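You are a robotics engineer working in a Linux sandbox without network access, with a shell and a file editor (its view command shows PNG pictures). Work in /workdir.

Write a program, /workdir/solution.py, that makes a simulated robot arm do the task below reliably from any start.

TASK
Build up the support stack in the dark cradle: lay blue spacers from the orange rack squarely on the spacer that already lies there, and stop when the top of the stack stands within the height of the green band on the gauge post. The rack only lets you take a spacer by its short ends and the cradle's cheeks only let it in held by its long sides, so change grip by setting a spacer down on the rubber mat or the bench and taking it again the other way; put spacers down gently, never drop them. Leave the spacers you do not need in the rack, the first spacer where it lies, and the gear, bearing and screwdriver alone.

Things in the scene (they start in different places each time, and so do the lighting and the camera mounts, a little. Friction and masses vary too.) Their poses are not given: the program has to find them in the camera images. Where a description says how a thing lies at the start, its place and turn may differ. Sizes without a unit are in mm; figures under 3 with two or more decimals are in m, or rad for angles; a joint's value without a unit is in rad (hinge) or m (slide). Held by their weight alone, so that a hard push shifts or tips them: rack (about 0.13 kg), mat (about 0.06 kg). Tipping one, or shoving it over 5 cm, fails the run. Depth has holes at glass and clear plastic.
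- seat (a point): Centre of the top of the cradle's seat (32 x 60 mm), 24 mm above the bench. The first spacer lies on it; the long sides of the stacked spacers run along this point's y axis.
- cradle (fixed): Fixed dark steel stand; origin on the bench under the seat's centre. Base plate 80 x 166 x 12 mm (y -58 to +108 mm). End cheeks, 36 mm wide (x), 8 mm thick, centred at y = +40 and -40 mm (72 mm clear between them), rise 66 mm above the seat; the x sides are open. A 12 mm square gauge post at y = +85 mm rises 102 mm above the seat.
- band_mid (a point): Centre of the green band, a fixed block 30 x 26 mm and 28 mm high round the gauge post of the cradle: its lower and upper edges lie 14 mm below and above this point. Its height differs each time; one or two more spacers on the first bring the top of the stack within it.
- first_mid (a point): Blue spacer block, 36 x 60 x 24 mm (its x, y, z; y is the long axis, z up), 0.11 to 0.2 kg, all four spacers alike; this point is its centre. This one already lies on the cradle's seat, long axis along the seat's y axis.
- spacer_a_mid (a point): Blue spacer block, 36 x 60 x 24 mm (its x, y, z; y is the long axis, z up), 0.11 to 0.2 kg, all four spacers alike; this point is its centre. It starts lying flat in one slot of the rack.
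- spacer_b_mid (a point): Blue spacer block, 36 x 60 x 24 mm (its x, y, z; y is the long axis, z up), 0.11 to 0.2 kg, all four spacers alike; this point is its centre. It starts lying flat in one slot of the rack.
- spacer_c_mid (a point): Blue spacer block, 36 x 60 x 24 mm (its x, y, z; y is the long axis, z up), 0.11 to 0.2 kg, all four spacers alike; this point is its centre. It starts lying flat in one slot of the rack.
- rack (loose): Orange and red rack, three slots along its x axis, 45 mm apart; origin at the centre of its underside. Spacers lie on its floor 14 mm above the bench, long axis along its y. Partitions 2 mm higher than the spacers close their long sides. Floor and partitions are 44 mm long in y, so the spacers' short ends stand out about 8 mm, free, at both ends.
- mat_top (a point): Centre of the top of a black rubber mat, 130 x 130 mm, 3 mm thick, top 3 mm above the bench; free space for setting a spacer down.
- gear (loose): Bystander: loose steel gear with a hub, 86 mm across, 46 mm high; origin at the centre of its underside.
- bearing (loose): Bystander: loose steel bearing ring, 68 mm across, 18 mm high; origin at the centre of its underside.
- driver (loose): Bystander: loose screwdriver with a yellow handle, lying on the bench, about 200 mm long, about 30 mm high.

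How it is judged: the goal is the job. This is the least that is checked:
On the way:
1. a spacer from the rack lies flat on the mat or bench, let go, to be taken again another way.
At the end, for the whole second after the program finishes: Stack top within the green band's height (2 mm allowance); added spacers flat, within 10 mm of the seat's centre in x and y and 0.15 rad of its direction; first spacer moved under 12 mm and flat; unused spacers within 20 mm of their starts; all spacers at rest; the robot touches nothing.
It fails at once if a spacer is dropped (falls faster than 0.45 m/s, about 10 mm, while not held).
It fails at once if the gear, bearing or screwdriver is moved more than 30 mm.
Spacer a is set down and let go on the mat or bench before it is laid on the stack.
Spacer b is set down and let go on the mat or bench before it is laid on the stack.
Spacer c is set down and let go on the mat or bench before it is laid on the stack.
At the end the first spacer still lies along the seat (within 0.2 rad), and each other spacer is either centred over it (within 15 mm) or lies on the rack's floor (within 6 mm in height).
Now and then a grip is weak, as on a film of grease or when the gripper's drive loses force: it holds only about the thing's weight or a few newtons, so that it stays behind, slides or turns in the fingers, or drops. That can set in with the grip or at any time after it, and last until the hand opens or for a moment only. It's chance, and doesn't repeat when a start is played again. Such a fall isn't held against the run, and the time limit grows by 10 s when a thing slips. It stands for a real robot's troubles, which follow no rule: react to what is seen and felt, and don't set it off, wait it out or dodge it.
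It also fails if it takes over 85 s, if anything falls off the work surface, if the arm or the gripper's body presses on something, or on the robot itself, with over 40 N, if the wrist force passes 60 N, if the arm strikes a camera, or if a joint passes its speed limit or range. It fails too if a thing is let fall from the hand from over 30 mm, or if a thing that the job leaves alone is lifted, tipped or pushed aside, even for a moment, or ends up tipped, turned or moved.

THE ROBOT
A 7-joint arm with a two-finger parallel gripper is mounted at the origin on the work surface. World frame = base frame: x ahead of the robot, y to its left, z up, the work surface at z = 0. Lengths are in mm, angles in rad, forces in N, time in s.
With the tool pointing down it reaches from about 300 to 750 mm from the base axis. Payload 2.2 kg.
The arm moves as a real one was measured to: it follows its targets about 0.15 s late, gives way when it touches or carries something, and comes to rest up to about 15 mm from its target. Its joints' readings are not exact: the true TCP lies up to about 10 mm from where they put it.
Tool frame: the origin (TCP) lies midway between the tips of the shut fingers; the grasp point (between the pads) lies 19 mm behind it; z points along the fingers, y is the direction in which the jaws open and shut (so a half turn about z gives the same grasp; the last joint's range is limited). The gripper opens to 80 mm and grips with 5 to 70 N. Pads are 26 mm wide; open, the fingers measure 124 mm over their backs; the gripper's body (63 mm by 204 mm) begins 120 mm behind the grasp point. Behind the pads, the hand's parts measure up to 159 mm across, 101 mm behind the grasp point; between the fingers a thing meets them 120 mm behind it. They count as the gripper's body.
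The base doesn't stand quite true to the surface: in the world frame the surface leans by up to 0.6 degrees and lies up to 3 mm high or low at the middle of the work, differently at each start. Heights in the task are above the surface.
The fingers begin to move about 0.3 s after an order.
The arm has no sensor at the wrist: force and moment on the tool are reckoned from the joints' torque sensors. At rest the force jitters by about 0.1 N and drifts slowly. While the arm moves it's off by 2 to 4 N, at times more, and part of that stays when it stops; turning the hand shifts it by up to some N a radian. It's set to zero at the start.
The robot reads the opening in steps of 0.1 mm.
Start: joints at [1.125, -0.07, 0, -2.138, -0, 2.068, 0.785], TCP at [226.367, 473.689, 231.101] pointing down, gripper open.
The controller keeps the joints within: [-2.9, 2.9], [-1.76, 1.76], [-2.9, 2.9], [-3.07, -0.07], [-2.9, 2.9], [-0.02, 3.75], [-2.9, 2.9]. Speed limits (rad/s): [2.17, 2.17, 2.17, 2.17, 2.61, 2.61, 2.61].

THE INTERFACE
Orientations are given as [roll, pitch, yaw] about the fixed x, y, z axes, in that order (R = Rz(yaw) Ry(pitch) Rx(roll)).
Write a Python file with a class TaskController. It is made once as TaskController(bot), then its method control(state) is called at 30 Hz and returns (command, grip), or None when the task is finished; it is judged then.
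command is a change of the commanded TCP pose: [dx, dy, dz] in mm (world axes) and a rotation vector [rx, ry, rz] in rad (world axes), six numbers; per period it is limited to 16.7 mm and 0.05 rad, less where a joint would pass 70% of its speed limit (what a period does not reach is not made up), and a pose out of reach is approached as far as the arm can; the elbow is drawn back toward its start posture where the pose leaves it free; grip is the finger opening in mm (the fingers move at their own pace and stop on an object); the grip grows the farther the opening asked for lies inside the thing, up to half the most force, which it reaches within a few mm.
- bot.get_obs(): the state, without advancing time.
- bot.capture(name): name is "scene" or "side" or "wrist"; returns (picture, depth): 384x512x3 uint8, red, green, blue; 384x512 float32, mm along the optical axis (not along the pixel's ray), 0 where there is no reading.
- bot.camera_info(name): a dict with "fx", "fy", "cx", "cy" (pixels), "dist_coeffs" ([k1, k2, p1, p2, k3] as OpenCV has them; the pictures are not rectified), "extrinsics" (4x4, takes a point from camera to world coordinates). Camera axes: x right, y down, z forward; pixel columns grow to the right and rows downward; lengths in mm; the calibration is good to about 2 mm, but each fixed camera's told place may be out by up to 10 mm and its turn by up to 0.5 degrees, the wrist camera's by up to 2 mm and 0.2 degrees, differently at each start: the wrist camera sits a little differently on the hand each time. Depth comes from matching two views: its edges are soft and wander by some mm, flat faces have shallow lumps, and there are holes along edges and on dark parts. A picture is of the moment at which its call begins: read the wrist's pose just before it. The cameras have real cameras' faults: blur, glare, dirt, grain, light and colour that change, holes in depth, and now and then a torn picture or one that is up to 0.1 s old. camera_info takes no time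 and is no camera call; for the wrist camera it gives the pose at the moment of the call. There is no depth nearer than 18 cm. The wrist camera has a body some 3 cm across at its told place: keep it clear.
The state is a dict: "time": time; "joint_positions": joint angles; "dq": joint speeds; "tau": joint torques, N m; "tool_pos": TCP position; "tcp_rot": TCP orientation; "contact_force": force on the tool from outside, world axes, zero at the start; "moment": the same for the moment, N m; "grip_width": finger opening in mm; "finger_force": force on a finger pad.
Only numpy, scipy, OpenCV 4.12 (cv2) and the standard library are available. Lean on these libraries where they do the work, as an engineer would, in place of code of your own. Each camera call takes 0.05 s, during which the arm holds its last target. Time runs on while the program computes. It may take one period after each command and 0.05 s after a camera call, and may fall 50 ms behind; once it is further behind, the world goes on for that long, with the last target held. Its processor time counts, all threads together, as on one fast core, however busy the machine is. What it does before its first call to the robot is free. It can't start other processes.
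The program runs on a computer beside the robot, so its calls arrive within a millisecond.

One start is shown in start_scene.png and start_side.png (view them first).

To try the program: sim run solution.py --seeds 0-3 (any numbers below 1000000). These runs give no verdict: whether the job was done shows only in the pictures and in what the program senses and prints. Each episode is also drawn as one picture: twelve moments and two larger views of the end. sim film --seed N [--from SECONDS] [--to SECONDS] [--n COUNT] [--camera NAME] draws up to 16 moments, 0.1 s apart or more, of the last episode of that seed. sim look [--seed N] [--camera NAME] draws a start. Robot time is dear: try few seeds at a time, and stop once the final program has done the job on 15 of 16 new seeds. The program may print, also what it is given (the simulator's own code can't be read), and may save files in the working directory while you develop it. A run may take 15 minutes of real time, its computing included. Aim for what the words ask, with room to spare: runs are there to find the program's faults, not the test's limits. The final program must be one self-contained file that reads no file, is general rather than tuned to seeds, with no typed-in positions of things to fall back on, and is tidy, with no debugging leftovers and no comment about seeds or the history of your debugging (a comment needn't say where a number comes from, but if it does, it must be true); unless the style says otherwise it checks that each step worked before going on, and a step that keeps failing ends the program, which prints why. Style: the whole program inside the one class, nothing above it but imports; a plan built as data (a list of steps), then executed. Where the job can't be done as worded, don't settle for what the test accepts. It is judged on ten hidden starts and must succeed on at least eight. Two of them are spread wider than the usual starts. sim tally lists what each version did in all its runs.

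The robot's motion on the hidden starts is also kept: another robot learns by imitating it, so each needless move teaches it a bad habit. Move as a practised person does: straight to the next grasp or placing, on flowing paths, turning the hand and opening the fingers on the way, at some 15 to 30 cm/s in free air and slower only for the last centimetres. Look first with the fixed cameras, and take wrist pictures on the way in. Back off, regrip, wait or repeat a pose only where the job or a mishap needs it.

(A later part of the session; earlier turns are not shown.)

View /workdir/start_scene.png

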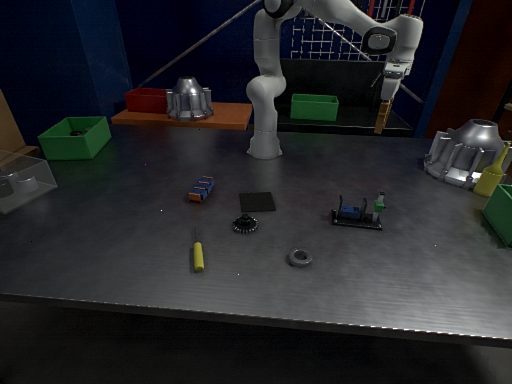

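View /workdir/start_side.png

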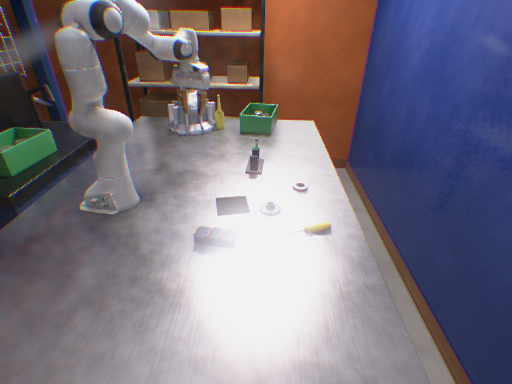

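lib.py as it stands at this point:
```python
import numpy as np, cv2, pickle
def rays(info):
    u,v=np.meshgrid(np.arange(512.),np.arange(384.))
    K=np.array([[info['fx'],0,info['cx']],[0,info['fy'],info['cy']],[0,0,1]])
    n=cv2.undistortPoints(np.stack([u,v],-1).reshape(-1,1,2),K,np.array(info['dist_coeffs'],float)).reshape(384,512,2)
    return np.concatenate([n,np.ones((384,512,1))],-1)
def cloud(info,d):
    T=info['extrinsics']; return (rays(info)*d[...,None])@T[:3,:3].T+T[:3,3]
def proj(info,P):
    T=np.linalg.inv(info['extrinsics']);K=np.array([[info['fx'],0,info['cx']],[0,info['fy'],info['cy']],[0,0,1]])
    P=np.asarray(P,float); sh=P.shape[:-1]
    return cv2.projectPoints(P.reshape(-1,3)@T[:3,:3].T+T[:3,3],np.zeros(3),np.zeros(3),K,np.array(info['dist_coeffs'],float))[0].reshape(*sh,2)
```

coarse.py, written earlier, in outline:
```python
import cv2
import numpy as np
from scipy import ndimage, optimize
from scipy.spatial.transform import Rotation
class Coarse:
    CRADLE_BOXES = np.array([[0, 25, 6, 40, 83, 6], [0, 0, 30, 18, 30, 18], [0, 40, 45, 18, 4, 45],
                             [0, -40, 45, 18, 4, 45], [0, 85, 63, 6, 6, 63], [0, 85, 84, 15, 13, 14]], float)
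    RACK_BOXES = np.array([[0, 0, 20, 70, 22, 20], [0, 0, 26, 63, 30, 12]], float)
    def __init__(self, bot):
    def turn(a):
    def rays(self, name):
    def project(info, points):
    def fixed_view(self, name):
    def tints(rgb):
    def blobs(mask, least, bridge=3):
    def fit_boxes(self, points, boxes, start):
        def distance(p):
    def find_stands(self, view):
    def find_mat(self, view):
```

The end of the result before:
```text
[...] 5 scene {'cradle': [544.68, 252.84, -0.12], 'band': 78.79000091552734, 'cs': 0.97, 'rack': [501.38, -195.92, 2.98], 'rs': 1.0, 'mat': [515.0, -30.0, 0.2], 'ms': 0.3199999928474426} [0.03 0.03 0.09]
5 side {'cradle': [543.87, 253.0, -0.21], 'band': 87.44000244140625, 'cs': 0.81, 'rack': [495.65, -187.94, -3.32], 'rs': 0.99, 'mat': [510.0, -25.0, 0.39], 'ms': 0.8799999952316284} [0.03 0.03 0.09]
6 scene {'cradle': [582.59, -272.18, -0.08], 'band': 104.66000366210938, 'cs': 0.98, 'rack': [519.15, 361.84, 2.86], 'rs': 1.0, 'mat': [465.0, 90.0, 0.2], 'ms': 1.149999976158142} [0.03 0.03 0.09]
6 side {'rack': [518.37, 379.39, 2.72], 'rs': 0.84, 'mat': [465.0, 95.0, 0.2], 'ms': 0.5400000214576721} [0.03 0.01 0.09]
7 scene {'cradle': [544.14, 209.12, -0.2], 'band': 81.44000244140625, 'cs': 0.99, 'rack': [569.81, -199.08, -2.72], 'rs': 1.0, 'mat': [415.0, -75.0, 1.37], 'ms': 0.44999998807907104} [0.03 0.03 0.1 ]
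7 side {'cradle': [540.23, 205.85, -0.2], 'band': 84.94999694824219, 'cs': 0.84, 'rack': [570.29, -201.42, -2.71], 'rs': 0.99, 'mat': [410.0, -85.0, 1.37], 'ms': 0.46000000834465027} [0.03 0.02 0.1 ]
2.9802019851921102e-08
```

```bash
cd /workdir; (cat coarse.py; cat <<'E'

import pickle
class TaskController(Coarse):
    def __init__(s,bot):
        super().__init__(bot); s.g=s.run(); s.log=[]; s.pics=[]; s.grip=80
    def control(s,st):
        s.st=st
        try: return next(s.g)
        except StopIteration:
            pickle.dump(dict(log=s.log,pics=s.pics,f=s.f),open('/workdir/data/mv_%d.pkl'%s.f['cradle'][0],'wb')); return None
    def send(s,p):
        d=p-s.cmd; s.cmd=p.copy(); s.log.append((s.st,p.copy(),s.grip))
        return np.r_[d[:3],0,0,d[3]],s.grip
    def snap(s):
        st=s.bot.get_obs();i=s.bot.camera_info('wrist'); s.pics.append((st,i,*s.bot.capture('wrist')))
    def go(s,p,T,hold=0.7,snap=0):
        a=s.cmd.copy();p=np.array(p,float);n=int(T*30)
        for k in range(1,n+1):
            t=k/n
            if snap and k%snap==0: s.snap()
            yield s.send(a+(p-a)*(10*t**3-15*t**4+6*t**5))
        for k in range(int(hold*30)): yield s.send(p)
        s.snap()
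    def run(s):
        v=s.fixed_view('scene');f=s.f=s.find_stands(v);f.update(s.find_mat(v))
        s.cmd=np.r_[s.st['tool_pos'],s.st['tcp_rot'][2]]
        r=f['rack'];y=(r[2]+np.pi/2)%np.pi-np.pi/2
        yield from s.go([*r[:2],150,y],3)
        yield from s.go([*r[:2],70,y],1,snap=8)
        c=f['cradle'];y=c[2]+np.sign(c[1])*np.pi/2
        s.grip=36
        yield from s.go([*f['mat'][:2],160,y/2],1.5)
        e=np.array([np.cos(y),np.sin(y)])
        yield from s.go([*(c[:2]-80*e),160,y],1.5)
        s.grip=0
        yield from s.go([*(c[:2]),160,y],1)
        yield from s.go([*(c[:2]),115,y],.7)
        for d in ([3,0],[6,0],[0,0],[0,3],[0,6],[0,0]):
            yield from s.go([*(c[:2]+d),115,y],.2,.5)
E
) > probe1.py; sim run probe1.py --seeds 1,4; ls data
```

```text
seed 1: ran (19.49 s, 0.19 s of it while the program computed)
  peaks (forces smoothed over 0.04 s; joint_speed as a share of its limit): {'wrist_N': 1.5, 'joint_speed': 0.31}
seed 4: ran (19.49 s, 0.19 s of it while the program computed)
  peaks (forces smoothed over 0.04 s; joint_speed as a share of its limit): {'wrist_N': 1.88, 'joint_speed': 0.23}
seed 1 drawn, picture: /workdir/pics/film_10_1.png
seed 4 drawn, picture: /workdir/pics/film_10_4.png
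2 run
fix_0.pkl
fix_1.pkl
fix_2.pkl
fix_3.pkl
fix_4.pkl
fix_5.pkl
fix_6.pkl
fix_7.pkl
mv_460.pkl
mv_515.pkl
```

```bash
cd /workdir; cat > v2.py <<'E'
from lib import *
from scipy.spatial.transform import Rotation as Ro
np.set_printoptions(precision=1,suppress=True,linewidth=200)
for n in (460,515):
    d=pickle.load(open(f'data/mv_{n}.pkl','rb'))
    t=[]
    for k in (0,2,4,6,7,8):
        st,info,im,dep=d['pics'][k]
        P=cloud(info,dep);h=cv2.applyColorMap(np.clip((P[...,2]+20)*1.7,0,255).astype(np.uint8),cv2.COLORMAP_TURBO);h[dep==0]=0
        t.append(np.hstack([im[...,::-1],h]))
    cv2.imwrite(f'pics/w{n}.png',np.vstack([np.hstack(t[i:i+2]) for i in (0,2,4)]))
    R=Ro.from_euler('xyz',st['tcp_rot']).as_matrix()
    print(R.T@(info['extrinsics'][:3,3]-st['tool_pos']),R.T@info['extrinsics'][:3,:3]*1000)
    if n==460:
      for st,p,g in d['log'][::4]:
        r=(Ro.from_euler('xyz',st['tcp_rot'])*Ro.from_euler('xyz',[np.pi,0,p[3]]).inv()).as_rotvec()
        print('%.2f'%st['time'],p[:3],st['tool_pos']-p[:3],r*1000,st['contact_force'],g,round(st['grip_width'],1),round(st['finger_force'],1))
E
python3 v2.py
```

View /workdir/pics/w460.png

View /workdir/pics/w515.png

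```text
[  77.7   13.6 -187.3] [[  -1.  -964.4 -264.6]
 [1000.    -0.8   -0.7]
 [   0.4 -264.6  964.4]]
0.00 [226.3 473.5 229.6] [-0.  0.  0.] [-2.5  1.2  0. ] [0. 0. 0.] 80 80.5 0.0
0.47 [226.6 472.6 229.5] [-0.4  1.   0.1] [-2.5  1.2  1.1] [-0.1  0.1 -0. ] 80 80.5 0.0
0.61 [228.2 468.2 228.9] [-1.9  5.3  0.7] [-2.5  1.2  6.2] [-0.   0.  -0.1] 80 80.5 0.0
0.74 [231.7 458.6 227.7] [-5.2 14.4  1.4] [-3.4  1.7 16.7] [-1.   0.4  0.2] 80 80.0 0.0
0.88 [237.5 442.6 225.6] [-8.1 25.3  0.5] [-9.1  5.1 26. ] [-1.1  2.2  0.1] 80 80.0 0.0
1.01 [245.8 419.6 222.7] [-10.1  35.6   0. ] [-16.7  10.6  30.6] [-1.   1.6  0.5] 80 80.0 0.0
1.14 [256.6 389.6 218.9] [-12.8  44.5   1.4] [-23.8  16.5  35.3] [0.1 2.2 0.4] 80 80.0 0.0
1.27 [269.8 353.  214.2] [-15.6  51.5   3.5] [-31.6  22.2  44.4] [-0.   2.1  0.2] 80 80.0 0.0
1.41 [285.  310.7 208.8] [-18.   57.    5.1] [-38.   28.1  53.6] [-0.2  1.   0.3] 80 80.0 0.0
1.54 [301.9 263.9 202.8] [-19.5  61.7   6.1] [-39.3  32.3  61.2] [0.9 1.9 0.4] 80 80.0 0.0
1.68 [319.9 214.  196.4] [-20.9  64.5   6.7] [-37.8  35.8  66.6] [-0.1  1.4 -0.2] 80 80.0 0.0
1.81 [338.6 162.4 189.8] [-22.3  65.4   7.4] [-33.1  38.   69.4] [-1.6  1.5 -0.4] 80 80.0 0.0
1.94 [357.2 110.8 183.2] [-23.8  64.7   8.1] [-25.4  37.6  69.9] [-0.   1.5  0.9] 80 80.0 0.0
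2.08 [375.2  60.8 176.8] [-25.   62.6   8.7] [-15.9  33.9  68. ] [-0.8 -0.1 -0.9] 80 80.0 0.0
2.21 [392.1  14.  170.8] [-25.7  59.6   9.6] [-5.8 26.9 63.9] [ 0.1  0.5 -0.3] 80 80.0 0.0
2.34 [407.3 -28.2 165.4] [-27.2  56.1   9.9] [ 7.1 14.4 57.9] [-0.8  1.  -0.5] 80 80.0 0.0
2.48 [420.5 -64.8 160.7] [-27.7  51.4   9.4] [16.3  2.4 50. ] [-2.   0.5 -1. ] 80 80.0 0.0
2.61 [431.4 -94.8 156.9] [-24.6  42.3   9.6] [ 9.4 -5.7 43.2] [-1.9  0.5 -0.5] 80 80.0 0.0
2.74 [ 439.7 -117.8  154. ] [-21.   32.1   8.5] [-1.  -5.9 34.7] [-2.  -0.  -0.9] 80 80.0 0.0
2.88 [ 445.5 -133.8  151.9] [-17.1  23.3   6.4] [-5.  -1.8 24.1] [-1.6  0.2  0.2] 80 80.0 0.0
3.01 [ 448.9 -143.4  150.7] [-13.2  14.6   4.1] [-7.4  3.2 13. ] [-2.4  0.3  0.5] 80 80.0 0.0
3.14 [ 450.5 -147.8  150.1] [-10.    6.5   2. ] [-7.9  7.7  2.5] [-1.5  1.3 -0.2] 80 80.0 0.0
3.27 [ 450.8 -148.8  150. ] [-7.7  1.3  0.7] [-8.  10.8 -4.9] [-1.6  0.2 -0.1] 80 80.0 0.0
3.41 [ 450.8 -148.8  150. ] [-6.3  0.2  0.3] [-8.4 12.  -7.9] [-2.5  0.6  0.5] 80 80.0 0.0
3.54 [ 450.8 -148.8  150. ] [-6.   0.6  0.4] [-8.6 12.2 -8.5] [-2.2  1.1 -0.2] 80 80.0 0.0
3.67 [ 450.8 -148.8  150. ] [-6.   0.5  0.8] [-8.6 11.6 -8.8] [-2.1  0.9 -0.1] 80 80.0 0.0
3.81 [ 450.8 -148.8  150. ] [-6.   0.4  1. ] [-8.6 11.4 -9. ] [-2.2  1.4 -0.8] 80 80.0 0.0
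3.94 [ 450.8 -148.8  150. ] [-6.1  0.3  0.9] [-8.8 11.8 -9. ] [-2.   1.4 -0.4] 80 80.0 0.0
4.12 [ 450.8 -148.8  149.8] [-6.2  0.4  1. ] [-9.  12.5 -9. ] [-2.3  1.4 -0.7] 80 80.0 0.0
4.26 [ 450.8 -148.8  145.4] [-6.3  0.3  5.3] [-9.2 12.9 -9.1] [-2.2  1.3 -0.6] 80 80.0 0.0
4.44 [ 450.8 -148.8  133.2] [-6.3  0.2 15. ] [-8.3 15.3 -9.2] [-2.6  0.6 -0.6] 80 80.0 0.0
4.58 [ 450.8 -148.8  115. ] [-5.6 -0.2 26.9] [-8.3 17.7 -9.3] [-1.4  0.4  0.8] 80 80.0 0.0
4.76 [ 450.8 -148.8   95.4] [-6.4  0.3 23.8] [-7.6 20.9 -8.7] [-2.1  0.6  0.6] 80 80.0 0.0
4.89 [ 450.8 -148.8   79.7] [-6.3 -0.  23.2] [-8.8 23.9 -8.5] [-1.5 -0.5  1.9] 80 80.0 0.0
5.08 [ 450.8 -148.8   71.5] [-6.2 -0.  10.1] [-8.7 24.5 -8. ] [-2.3  0.  -0.4] 80 80.0 0.0
5.21 [ 450.8 -148.8   70. ] [-5.4 -0.6  3.1] [-9.9 25.4 -8. ] [-1.3  1.   1.3] 80 80.0 0.0
5.34 [ 450.8 -148.8   70. ] [-4.7 -0.7  0.2] [-9.9 24.5 -7.9] [-1.7  1.3  1.1] 80 80.0 0.0
5.47 [ 450.8 -148.8   70. ] [-4.4 -0.9  0.2] [-9.7 23.3 -8.2] [-1.9  1.   1.5] 80 80.0 0.0
5.61 [ 450.8 -148.8   70. ] [-4.3 -0.9  0.1] [-9.2 23.  -8.5] [-2.   1.   1.6] 80 80.0 0.0
5.74 [ 450.8 -148.8   70. ] [-4.3 -0.8  0.1] [-8.7 22.8 -8.5] [-2.2  0.9  1.8] 80 80.0 0.0
5.88 [ 450.8 -148.8   70. ] [-4.2 -0.7  0. ] [-8.2 22.7 -8.5] [-2.2  0.7  1.7] 80 80.0 0.0
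6.06 [ 451.2 -148.4   70.2] [-4.6 -0.9 -0.3] [ -7.7  22.5 -10.1] [-2.3  0.7  1.6] 36 80.0 0.0
6.19 [ 454.6 -144.5   72.6] [-7.9 -4.6 -2.7] [ -7.6  22.3 -24.7] [-2.6  0.5  1.4] 36 80.0 0.0
6.33 [ 463.5 -134.7   78.8] [-15.4 -12.1  -8.7] [ -7.9  20.8 -55.5] [-3.8  0.4  0.3] 36 78.9 0.0
6.46 [ 478.  -118.6   88.9] [-22.1 -20.9 -15.4] [-10.   11.5 -92.8] [-2.7 -0.6 -1. ] 36 67.5 0.0
6.59 [496.9 -97.5 102.1] [-23.6 -29.  -19.6] [ -13.5  -11.7 -126.7] [-1.6 -1.  -0.6] 36 54.3 0.0
6.72 [518.1 -73.9 116.9] [-25.6 -33.1 -20.9] [ -13.2  -26.5 -149.3] [-1.4 -1.3 -1.1] 36 41.1 0.0
6.86 [539.  -50.6 131.4] [-26.4 -31.7 -17.9] [ -11.1  -33.9 -155. ] [-0.5  0.1 -0.4] 36 36.3 0.0
6.99 [557.  -30.6 144. ] [-24.1 -26.6 -13.3] [  -9.2  -38.3 -143.5] [ 0.1 -0.1  0.7] 36 36.0 0.0
7.12 [570.1 -16.  153.1] [-18.5 -19.5  -9.3] [  -7.5  -38.8 -117.4] [-1.5 -0.6  0.8] 36 36.0 0.0
7.26 [577.5  -7.8 158.3] [-10.6 -11.4  -5.5] [ -6.  -36.3 -82.6] [-0.7  0.3 -0.1] 36 36.0 0.0
7.39 [579.9  -5.1 159.9] [-3.  -4.2 -2.2] [ -5.1 -31.9 -47.8] [-0.4 -0.3  0.4] 36 36.0 0.0
7.53 [580.  -5. 160.] [ 1.4 -0.9 -0.8] [ -4.8 -27.2 -25.5] [-1.6  0.6  0.5] 36 36.0 0.0
7.66 [580.  -5. 160.] [ 2.1 -0.8 -1.2] [ -4.9 -23.8 -18.1] [-1.1  0.1  0.1] 36 36.0 0.0
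7.79 [580.  -5. 160.] [ 1.8 -0.8 -1.3] [ -4.9 -22.7 -16. ] [-0.6  0.3  0.6] 36 36.0 0.0
7.92 [580.  -5. 160.] [ 1.8 -0.8 -1.4] [ -4.9 -22.6 -15.4] [-0.7  0.   0.5] 36 36.0 0.0
8.06 [580.  -5. 160.] [ 1.8 -0.8 -1.4] [ -4.9 -22.6 -15.3] [-0.6  0.2  0.7] 36 36.0 0.0
8.19 [580.  -5. 160.] [ 1.8 -0.8 -1.4] [ -4.9 -22.6 -15.3] [-0.4  0.2  0.7] 36 36.0 0.0
8.38 [578.9  -1.9 160. ] [ 2.8 -3.9 -1.4] [ -4.8 -22.6 -26.1] [-0.5  0.1  0.9] 36 36.0 0.0
8.51 [574.6  10.5 160. ] [  7.  -15.8  -1.4] [ -4.3 -22.1 -66.1] [-0.5 -0.6  1. ] 36 36.0 0.0
8.64 [566.2  34.9 160. ] [ 14.5 -32.   -1.7] [  -2.2  -19.3 -126.9] [-0.7 -1.6  0.2] 36 36.0 0.0
8.78 [554.  70. 160.] [ 24.  -44.7  -2.8] [   1.4  -13.5 -189.3] [ 1.  -0.5 -0.1] 36 36.0 0.0
8.91 [539.4 112.3 160. ] [ 29.6 -51.1  -5.1] [   5.    -4.8 -237.7] [ 0.6 -1.7 -0.5] 36 36.0 0.0
9.04 [524.  156.8 160. ] [ 29.5 -51.4  -5.1] [   6.9    2.2 -261.2] [ 2.   0.1 -1.1] 36 36.0 0.0
9.18 [509.8 197.7 160. ] [ 25.  -45.9  -3.4] [   7.9    5.2 -255.2] [ 1.8  1.  -0.2] 36 36.0 0.0
9.31 [498.5 230.4 160. ] [ 18.  -35.2  -2. ] [   8.8    6.5 -221.2] [ 1.2  2.6 -0.2] 36 36.0 0.0
9.44 [491.1 251.8 160. ] [ 10.3 -21.2  -1.7] [  10.6    7.5 -166.6] [2.  1.5 0.5] 36 36.0 0.0
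9.57 [487.8 261.5 160. ] [ 2.4 -7.8 -1.5] [  11.5    8.  -104.1] [2.  3.9 0.5] 36 36.0 0.0
9.71 [487.2 263.1 160. ] [-2.7  1.2 -1.5] [ 10.5   7.3 -52. ] [2.1 3.7 0.3] 36 36.0 0.0
9.84 [487.2 263.1 160. ] [-3.8  3.3 -1.5] [  9.8   6.8 -28.1] [0.7 2.4 0.6] 36 36.0 0.0
9.97 [487.2 263.1 160. ] [-3.2  2.1 -1.6] [  9.5   6.6 -21.9] [ 0.4  2.1 -0.3] 36 36.0 0.0
10.11 [487.2 263.1 160. ] [-2.9  1.5 -1.6] [  8.8   6.3 -20. ] [0.7 2.2 0.1] 36 36.0 0.0
10.24 [487.2 263.1 160. ] [-3.   1.7 -1.7] [  8.    6.1 -19.1] [ 1.1  2.2 -0.1] 36 36.0 0.0
10.38 [487.2 263.1 160. ] [-3.1  1.7 -1.8] [  7.3   5.9 -18.6] [ 1.2  2.1 -0. ] 36 36.0 0.0
10.56 [487.  263.8 160. ] [-2.7  0.7 -1.9] [  6.3   5.5 -18.4] [1.4 2.5 0.1] 0 36.0 0.0
10.69 [484.9 269.7 160. ] [-0.7 -5.1 -2. ] [  5.8   5.4 -17.9] [ 1.6  2.2 -0. ] 0 36.0 0.0
10.82 [480.3 282.9 160. ] [  2.5 -15.5  -1.9] [  5.6   5.1 -12.2] [2.9 1.9 0.2] 0 34.9 0.0
10.96 [474.1 300.9 160. ] [  4.5 -23.9  -1. ] [6.6 3.3 6.3] [ 2.3  1.7 -0.6] 0 23.6 0.0
11.09 [467.8 318.9 160. ] [  4.1 -25.1   0.4] [ 9.   0.4 18.1] [ 1.8  2.4 -0.5] 0 10.3 0.0
11.22 [463.2 332.1 160. ] [  1.3 -18.4   0.7] [12.3 -1.  21.3] [ 1.1  0.9 -0.2] 0 0.9 0.0
11.36 [461.1 338.  160. ] [-2.1 -7.8  0.2] [15.5 -1.  21.3] [ 2.6  2.8 -0.6] 0 0.5 0.0
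11.49 [460.9 338.7 160. ] [-3.9  0.6 -0.6] [17.7 -0.7 20.2] [2.6 2.1 0.2] 0 0.5 0.0
11.62 [460.9 338.7 160. ] [-3.4  2.5 -1. ] [18.5 -0.4 19.1] [ 2.5  2.  -0.2] 0 0.5 0.0
11.76 [460.9 338.7 160. ] [-2.4  1.6 -1. ] [18.2 -0.7 16.8] [ 2.3  2.2 -0.7] 0 0.5 0.0
11.89 [460.9 338.7 160. ] [-2.2  1.3 -1. ] [17.6 -1.2 16.4] [ 2.1  1.8 -0.7] 0 0.5 0.0
12.03 [460.9 338.7 160. ] [-2.3  1.5 -1.1] [16.8 -1.7 17.1] [ 2.   1.7 -0.6] 0 0.5 0.0
12.16 [460.9 338.7 160. ] [-2.2  1.4 -1.1] [16.1 -2.2 17.1] [ 2.2  1.6 -0.5] 0 0.5 0.0
12.34 [460.9 338.7 157.7] [-1.9  1.2  1.2] [15.2 -2.9 16.9] [ 1.9  1.7 -0.3] 0 0.5 0.0
12.47 [460.9 338.7 147.2] [-1.9  1.  11.4] [14.4 -2.8 16.9] [1.9 1.9 0.5] 0 0.5 0.0
12.61 [460.9 338.7 131.6] [-3.2  0.1 22.3] [ 9.7  4.1 16.8] [1.6 3.2 2.1] 0 0.5 0.0
12.74 [460.9 338.7 119.1] [-5.7 -1.3 21.4] [ 1.1 19.4 16.5] [1.2 2.9 1.8] 0 0.5 0.0
12.88 [460.9 338.7 115. ] [-5.9 -1.1  8.3] [-0.7 26.4 15.8] [ 1.8  3.  -0.3] 0 0.5 0.0
13.01 [460.9 338.7 115. ] [-5.2 -0.3 -1.8] [-0.6 28.4 15.5] [ 2.3  1.5 -0.1] 0 0.5 0.0
13.14 [460.9 338.7 115. ] [-4.5  0.2 -2.6] [ 0.  26.2 15.6] [1.9 1.9 0.7] 0 0.5 0.0
13.28 [460.9 338.7 115. ] [-4.3  0.4 -2.6] [-0.2 25.  16. ] [1.7 2.  0.7] 0 0.5 0.0
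13.41 [460.9 338.7 115. ] [-4.1  0.2 -2.7] [-1.  24.5 16. ] [1.7 1.9 0.9] 0 0.5 0.0
13.54 [460.9 338.7 115. ] [-4.   0.  -2.7] [-1.7 24.  15.9] [2.  2.3 1. ] 0 0.5 0.0
13.72 [461.5 338.7 115. ] [-4.5 -0.1 -2.7] [-2.5 23.3 15.9] [1.8 2.4 0.7] 0 0.5 0.0
13.86 [463.9 338.7 115. ] [-6.7 -0.2 -2.8] [-2.9 22.8 15.9] [1.7 2.8 0.5] 0 0.5 0.0
13.99 [463.9 338.7 115. ] [-5.5 -1.  -2.7] [-2.7 20.9 13.8] [1.9 2.7 0.2] 0 0.5 0.0
14.12 [463.9 338.7 115. ] [-4.7 -1.7 -2.6] [-2.9 20.1 12.4] [1.6 3.1 0.3] 0 0.5 0.0
14.26 [463.9 338.7 115. ] [-4.8 -1.5 -2.6] [-3.4 19.7 13. ] [1.7 3.1 0.4] 0 0.5 0.0
14.39 [464.  338.7 115. ] [-5.  -1.5 -2.7] [-3.9 19.3 13.3] [1.4 3.  0.2] 0 0.5 0.0
14.57 [466.8 338.7 115. ] [-7.6 -1.6 -2.6] [-4.5 18.8 13.1] [1.3 3.3 0. ] 0 0.5 0.0
14.71 [466.9 338.7 115. ] [-6.4 -1.9 -2. ] [-4.  17.1 11.6] [1.6 3.4 0.2] 0 0.5 0.0
14.84 [466.9 338.7 115. ] [-4.9 -2.4 -1.2] [-3.4 15.2  9.6] [1.7 3.3 0.1] 0 0.5 0.0
14.97 [466.9 338.7 115. ] [-4.9 -2.3 -1.1] [-3.8 14.9  9.9] [ 1.5  3.3 -0.1] 0 0.5 0.0
15.11 [466.9 338.7 115. ] [-5.  -2.1 -1.1] [-4.2 14.6 10.5] [ 1.4  2.9 -0. ] 0 0.5 0.0
15.29 [462.2 338.7 115. ] [-0.1 -2.3 -1.2] [-4.7 14.3 10.3] [ 1.4  3.  -0.3] 0 0.5 0.0
15.43 [460.9 338.7 115. ] [ 0.5 -1.5 -1.2] [-4.8 14.3 12.1] [2.  2.6 0. ] 0 0.5 0.0
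15.56 [460.9 338.7 115. ] [-1.   0.6 -1.2] [-4.9 14.2 16.8] [ 1.8  2.3 -0.6] 0 0.5 0.0
15.69 [460.9 338.7 115. ] [-1.2  0.8 -1.2] [-5.3 14.  17.3] [ 1.6  2.3 -0.7] 0 0.5 0.0
15.82 [460.9 338.7 115. ] [-0.7  0.1 -1.2] [-5.6 13.7 16. ] [ 1.1  2.8 -0.9] 0 0.5 0.0
16.01 [460.9 340.2 115. ] [-0.6 -1.4 -1.2] [-6.  13.5 16.1] [ 0.7  2.5 -0.8] 0 0.5 0.0
16.14 [460.9 341.7 115. ] [-0.9 -2.6 -1.2] [-6.1 13.4 16.9] [ 0.9  1.9 -0.8] 0 0.5 0.0
16.27 [460.9 341.7 115. ] [-2.  -1.1 -1.2] [-6.2 13.3 20.1] [ 0.7  2.9 -0.5] 0 0.5 0.0
16.41 [460.9 341.7 115. ] [-2.3 -0.7 -1.2] [-6.5 13.1 21.1] [ 0.8  2.4 -0.2] 0 0.5 0.0
16.54 [460.9 341.7 115. ] [-1.9 -1.2 -1.3] [-6.8 12.9 20.2] [ 0.7  2.7 -0.2] 0 0.5 0.0
16.73 [460.9 342.3 115. ] [-1.8 -2.  -1.3] [-7.2 12.7 20.1] [ 0.5  2.8 -0. ] 0 0.5 0.0
16.86 [460.9 344.7 115. ] [-2.  -4.2 -1.3] [-7.3 12.7 20.5] [ 0.8  2.9 -0.1] 0 0.5 0.0
16.99 [460.9 344.7 115. ] [-2.9 -2.9 -1.3] [-7.4 12.6 22.6] [ 0.5  2.3 -0. ] 0 0.5 0.0
17.12 [460.9 344.7 115. ] [-3.6 -2.  -1.3] [-7.5 12.5 23.7] [0.7 2.6 0.2] 0 0.5 0.0
17.26 [460.9 344.7 115. ] [-3.3 -2.4 -1.3] [-7.8 12.3 22.9] [0.7 2.7 0.2] 0 0.5 0.0
17.39 [460.9 344.4 115. ] [-3.1 -2.5 -1.3] [-8.  12.2 22.4] [ 1.1  2.6 -0.1] 0 0.5 0.0
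17.57 [460.9 338.9 115. ] [-3.1  3.1 -1.3] [-8.2 12.1 22.6] [ 0.8  2.9 -0.1] 0 0.5 0.0
17.71 [460.9 338.7 115. ] [-1.7  1.4 -1.3] [-8.9 11.6 18.7] [ 0.6  3.7 -0.7] 0 0.5 0.0
17.84 [460.9 338.7 115. ] [ 0.  -0.9 -1.3] [-9.8 11.  14. ] [1.4 4.4 0.5] 0 0.5 0.0
17.98 [460.9 338.7 115. ] [-0.  -0.8 -1.3] [-9.7 11.  14.2] [1.  4.5 0.5] 0 0.5 0.0
18.11 [460.9 338.7 115. ] [-0.1 -0.7 -1.3] [-9.8 11.  14.6] [1.1 4.4 0.5] 0 0.5 0.0
[  77.7   13.6 -187.3] [[  -1.  -964.4 -264.6]
 [1000.    -0.8   -0.7]
 [   0.4 -264.6  964.4]]
```

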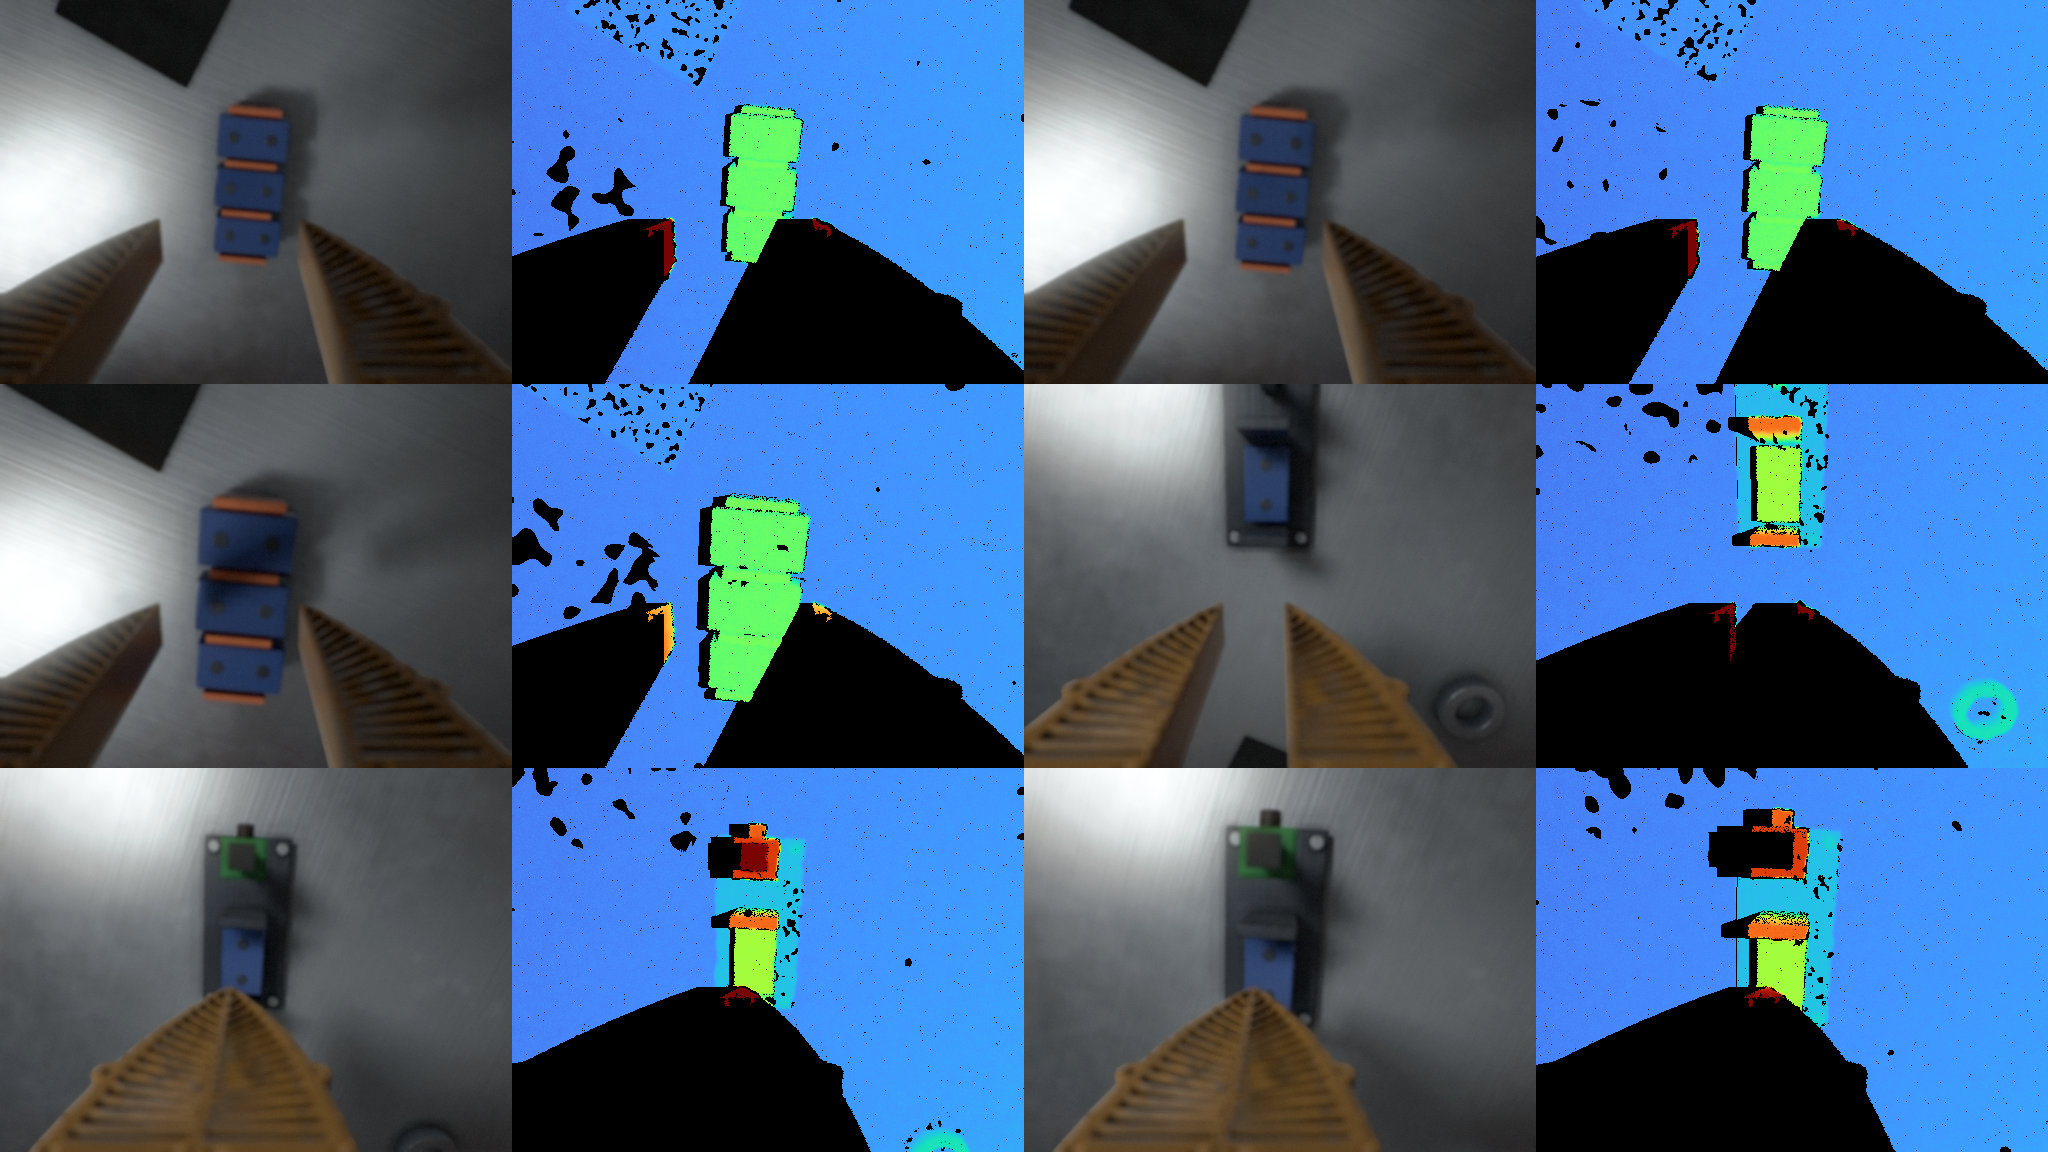

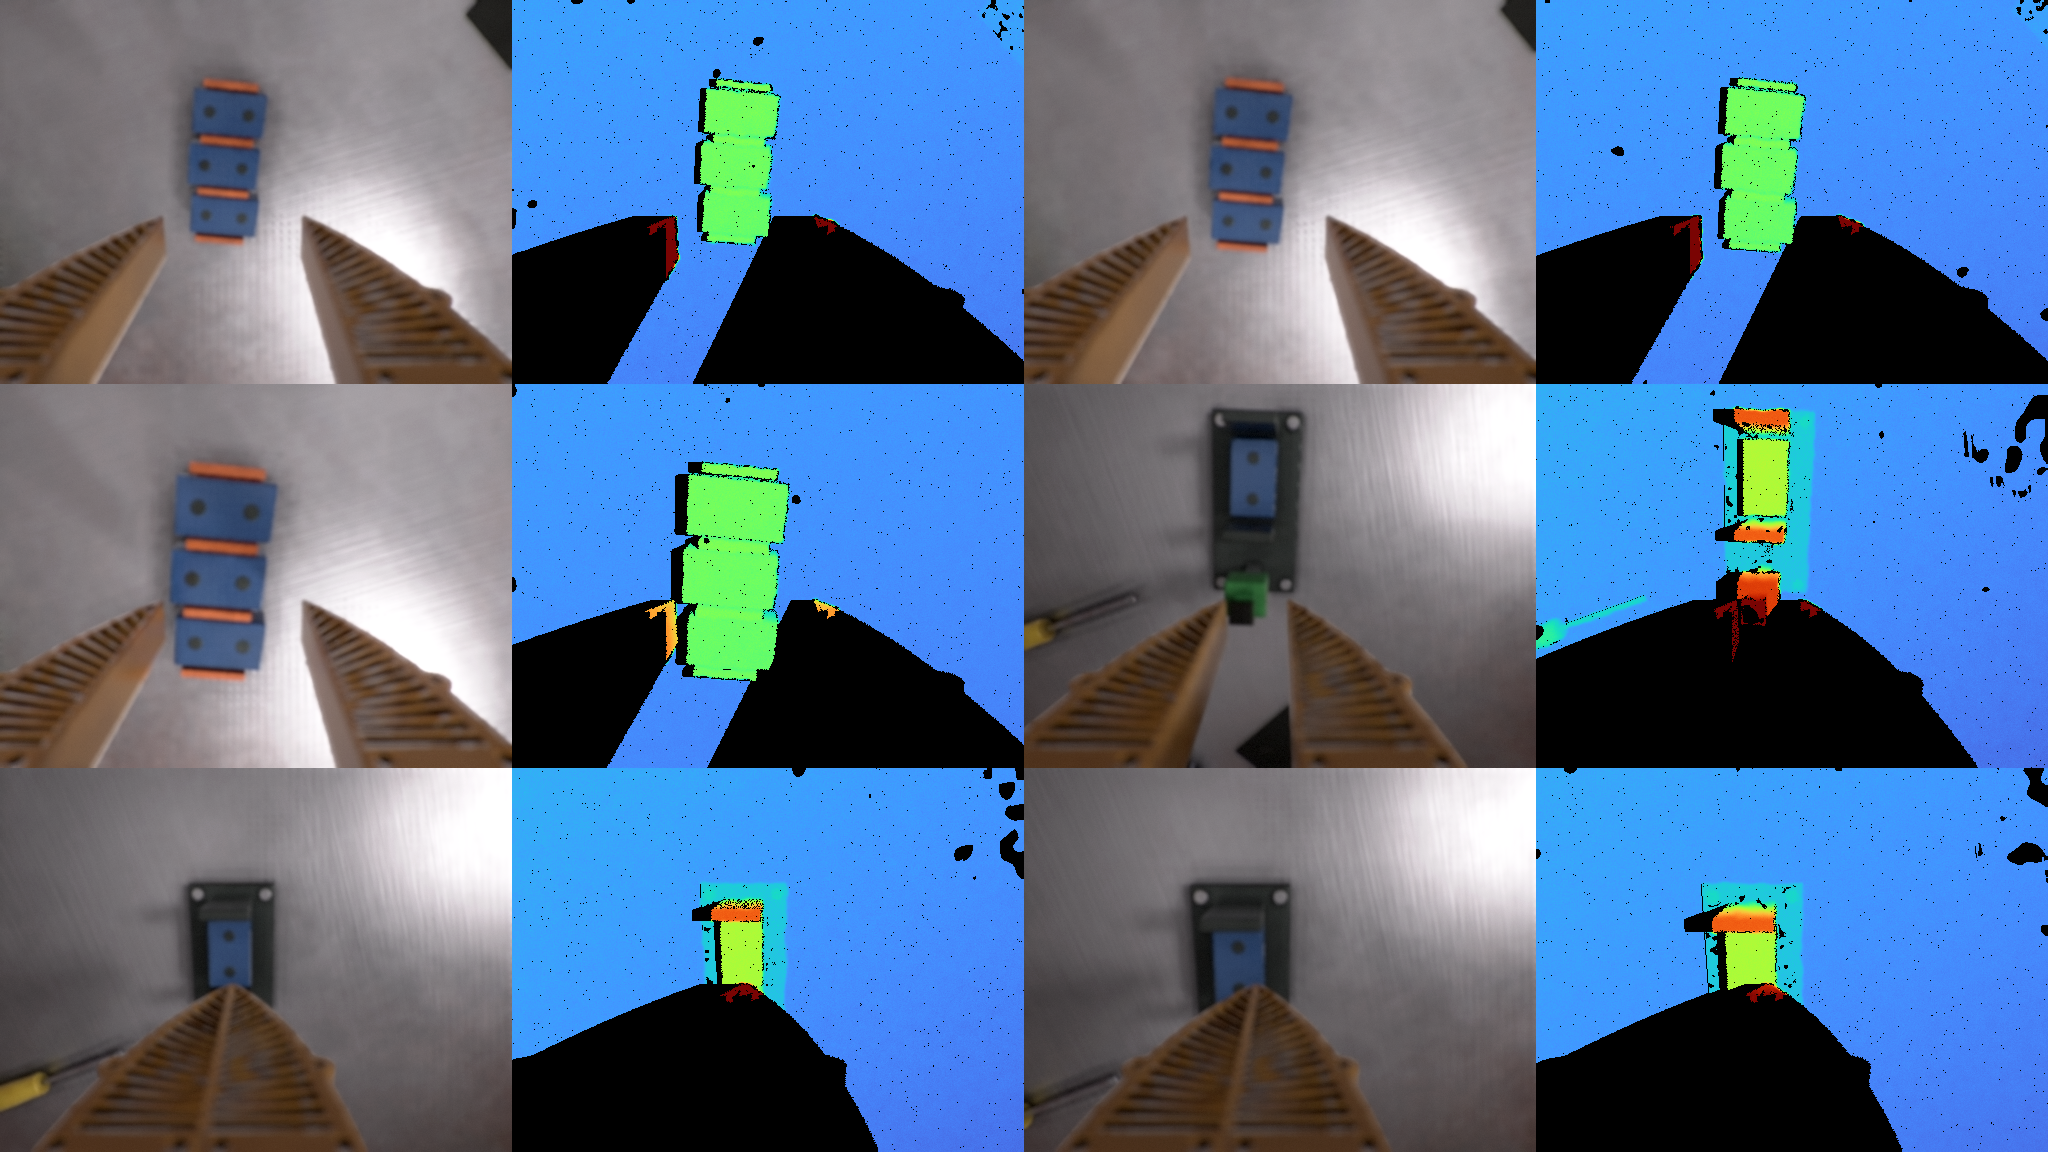

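```bash
cd /workdir; cat > f1.py <<'E'
from lib import *
from coarse import *
import time
np.set_printoptions(precision=3,suppress=True,linewidth=200)
C=Coarse
def fit(xy,sign,rects,start):
    def res(p):
        l=(xy-p[:2])@C.turn(p[2])
        d=(np.abs(l[:,None]-rects[:,:2])-rects[:,2:]).max(2).min(1)
        return np.maximum(sign*d+0.5,0)
    return optimize.least_squares(res,start,loss='soft_l1',f_scale=2,x_scale=[1,1,.03]).x
for n in (460,515):
    d=pickle.load(open(f'data/mv_{n}.pkl','rb'))
    for k,(st,info,im,dep) in enumerate(d['pics'][:10]):
        if k==5: continue
        P=cloud(info,dep);red,gr,bl=C.tints(im.astype(np.float32))
        g=d['f']['rack' if k<5 else 'cradle']
        l=(P[...,:2]-g[:2])@C.turn(g[2]);m=(abs(l)<(22,35)).all(-1)&(bl>.15)&(dep>0)
        z=np.median(P[m][:,2]);o=info['extrinsics'][:3,3];D=rays(info)@info['extrinsics'][:3,:3].T
        def at(z): return o[:2]+D[...,:2]*((z-o[2])/D[...,2:])
        X=at(z);p=g.copy()
        on=(dep>0)&(abs(P[...,2]-z)<4)
        ins=on&(bl>.1); out=(dep>0)&(P[...,2]<z-5)|on&(red>.1)
        for it in range(3):
            near=(abs((X-p[:2])@C.turn(p[2]))<(24,40)).all(-1)&(ins|out)
            p=fit(X[near],np.where(ins[near],1,-1),np.array([[0,0,18,30.]]),p)
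        l=(X-p[:2])@C.turn(p[2]); hs=[]
        b=im[...,2].astype(float)
        for s in (-1,1):
            r=np.linalg.norm(l-(0,16*s),axis=-1);w=np.maximum(np.median(b[(r>7)&(r<9)])*.85-b,0)*(r<8)
            hs.append((l*w[...,None]).sum((0,1))/w.sum())
        print(n,k,p,'z %.1f sd %.2f'%(z,P[ins&near][:,2].std()),'holes',*hs,'tint',np.median(bl[m]).round(2))
        if k>5:
            l2=(P[...,:2]-p[:2])@C.turn(p[2]);m=(abs(l2)<(22,50)).all(-1)&(abs(P[...,2]-z-42)<5)&(dep>0);zc=np.median(P[m][:,2]);X=at(zc)
            ins=(dep>0)&(abs(P[...,2]-zc)<4);out=(dep>0)&(P[...,2]<zc-5)
            near=(abs((X-p[:2])@C.turn(p[2]))<(28,54)).all(-1)&(ins|out)
            q=fit(X[near],np.where(ins[near],1,-1),np.array([[0,40,18,4.],[0,-40,18,4]]),p)
            gm=(gr>.12)&(dep>0)
            print('     cheeks',(q[:2]-p[:2])@C.turn(p[2]),(q[2]-p[2]).round(3),(zc-z).round(1),'band',np.percentile(P[gm][:,2],[25,50,75,90])-zc+90-14 if gm.sum()>30 else '')
    L=d['log'];t=np.array([a[0]['time'] for a in L]);x=np.array([np.r_[a[0]['tool_pos'],a[0]['tcp_rot'][2]*100] for a in L]);u=np.array([a[1] for a in L])*[1,1,1,100]
    for t1,t2 in ((.07,.07),(.08,.08),(.09,.09),(.12,.03),(.14,.03),(.1,.1),(.12,.12)):
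        a=u[0].copy();b=a.copy();e=[]
        for i in range(1,len(t)):
            for _ in range(8):
                h=(t[i]-t[i-1])/8;a+=(u[i-1]-a)*(1-np.exp(-h/t1));b+=(a-b)*(1-np.exp(-h/t2))
            e.append(b-x[i])
        print(t1,t2,np.std(e,0))
E
python3 f1.py
```

```text
460 0 [ 445.78  -154.627   -2.712] z 45.0 sd 0.89 holes [ -1.338 -14.825] [ 3.156 16.747] tint 0.35
460 1 [ 445.678 -154.975   -2.739] z 45.0 sd 0.92 holes [ -1.048 -15.078] [ 2.591 16.531] tint 0.35
460 2 [ 445.783 -154.886   -2.747] z 45.0 sd 0.88 holes [ -0.732 -15.524] [ 2.678 16.32 ] tint 0.35
460 3 [ 445.919 -153.662   -2.659] z 45.0 sd 0.86 holes [ -1.417 -15.231] [ 4.476 16.231] tint 0.36
460 4 [ 445.708 -153.065   -2.67 ] z 45.0 sd 0.78 holes [ -3.238 -15.314] [ 4.398 16.286] tint 0.36
460 6 [461.079 337.795   0.294] z 54.3 sd 0.95 holes [  0.798 -17.261] [ 2.02 18.24] tint 0.33
     cheeks [-1.313 -0.489] 0.014 41.5 band 
460 7 [460.019 339.203   0.298] z 55.3 sd 0.90 holes [  1.022 -17.343] [ 1.916 17.264] tint 0.34
     cheeks [-0.949 -0.209] 0.005 41.5 band [ 86.379  87.545  89.669 109.702]
460 8 [458.168 343.294   0.297] z 55.1 sd 0.86 holes [ -1.616 -20.352] [ 3.087 17.448] tint 0.33
     cheeks [-1.229 -4.133] 0.004 41.5 band [86.377 87.145 87.683 88.16 ]
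460 9 [459.271 339.07    0.305] z 55.2 sd 0.85 holes [ -1.696 -19.196] [ 1.898 17.701] tint 0.33
     cheeks [-0.213  0.264] 0.003 41.5 band [86.346 87.056 87.642 88.126]
0.07 0.07 [3.882 3.64  2.422 2.382]
0.08 0.08 [3.652 3.208 2.172 2.004]
0.09 0.09 [3.7   4.499 2.124 1.723]
0.12 0.03 [3.773 3.46  2.354 2.201]
0.14 0.03 [3.691 3.994 2.232 1.879]
0.1 0.1 [4.011 6.545 2.28  1.588]
0.12 0.12 [ 5.171 11.166  3.015  1.83 ]
515 0 [509.97  343.004   2.64 ] z 46.0 sd 0.91 holes [ -3.799 -14.482] [-5.589 17.27 ] tint 0.29
515 1 [509.571 342.84    2.698] z 46.0 sd 0.90 holes [ -4.56  -14.638] [-5.256 17.3  ] tint 0.29
515 2 [509.217 342.016   2.721] z 45.8 sd 0.88 holes [ -4.455 -15.203] [-4.802 16.931] tint 0.29
515 3 [509.241 342.529   2.684] z 45.8 sd 0.84 holes [ -3.586 -14.823] [-4.715 17.067] tint 0.29
515 4 [508.942 342.116   2.686] z 45.7 sd 0.80 holes [ -3.24  -15.157] [-4.545 16.726] tint 0.28
515 6 [ 527.853 -312.758   -0.286] z 58.0 sd 0.99 holes [ -0.867 -15.693] [-0.319 16.835] tint 0.27
     cheeks [-0.556  1.311] -0.029 41.8 band [ 77.74   83.719  84.972 100.993]
515 7 [ 526.93  -314.61    -0.293] z 57.1 sd 0.91 holes [ -0.615 -14.882] [-0.442 17.449] tint 0.3
     cheeks [-0.463  1.301] -0.01 42.3 band 
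515 8 [ 526.029 -315.14    -0.322] z 57.1 sd 0.86 holes [ -0.172 -13.383] [-1.147 19.443] tint 0.31
     cheeks [-0.198  2.763] 0.011 42.2 band 
515 9 [ 527.299 -311.199   -0.308] z 57.0 sd 0.83 holes [ -0.382 -17.529] [-1.475 18.284] tint 0.31
     cheeks [-0.704 -1.674] 0.018 42.3 band 
0.07 0.07 [4.005 4.39  2.713 2.805]
0.08 0.08 [3.799 4.363 2.28  2.298]
0.09 0.09 [3.777 5.01  2.    1.851]
0.12 0.03 [3.881 4.526 2.567 2.561]
0.14 0.03 [3.761 4.894 2.251 2.094]
0.1 0.1 [3.939 6.096 1.928 1.514]
0.12 0.12 [4.706 8.827 2.394 1.447]
```

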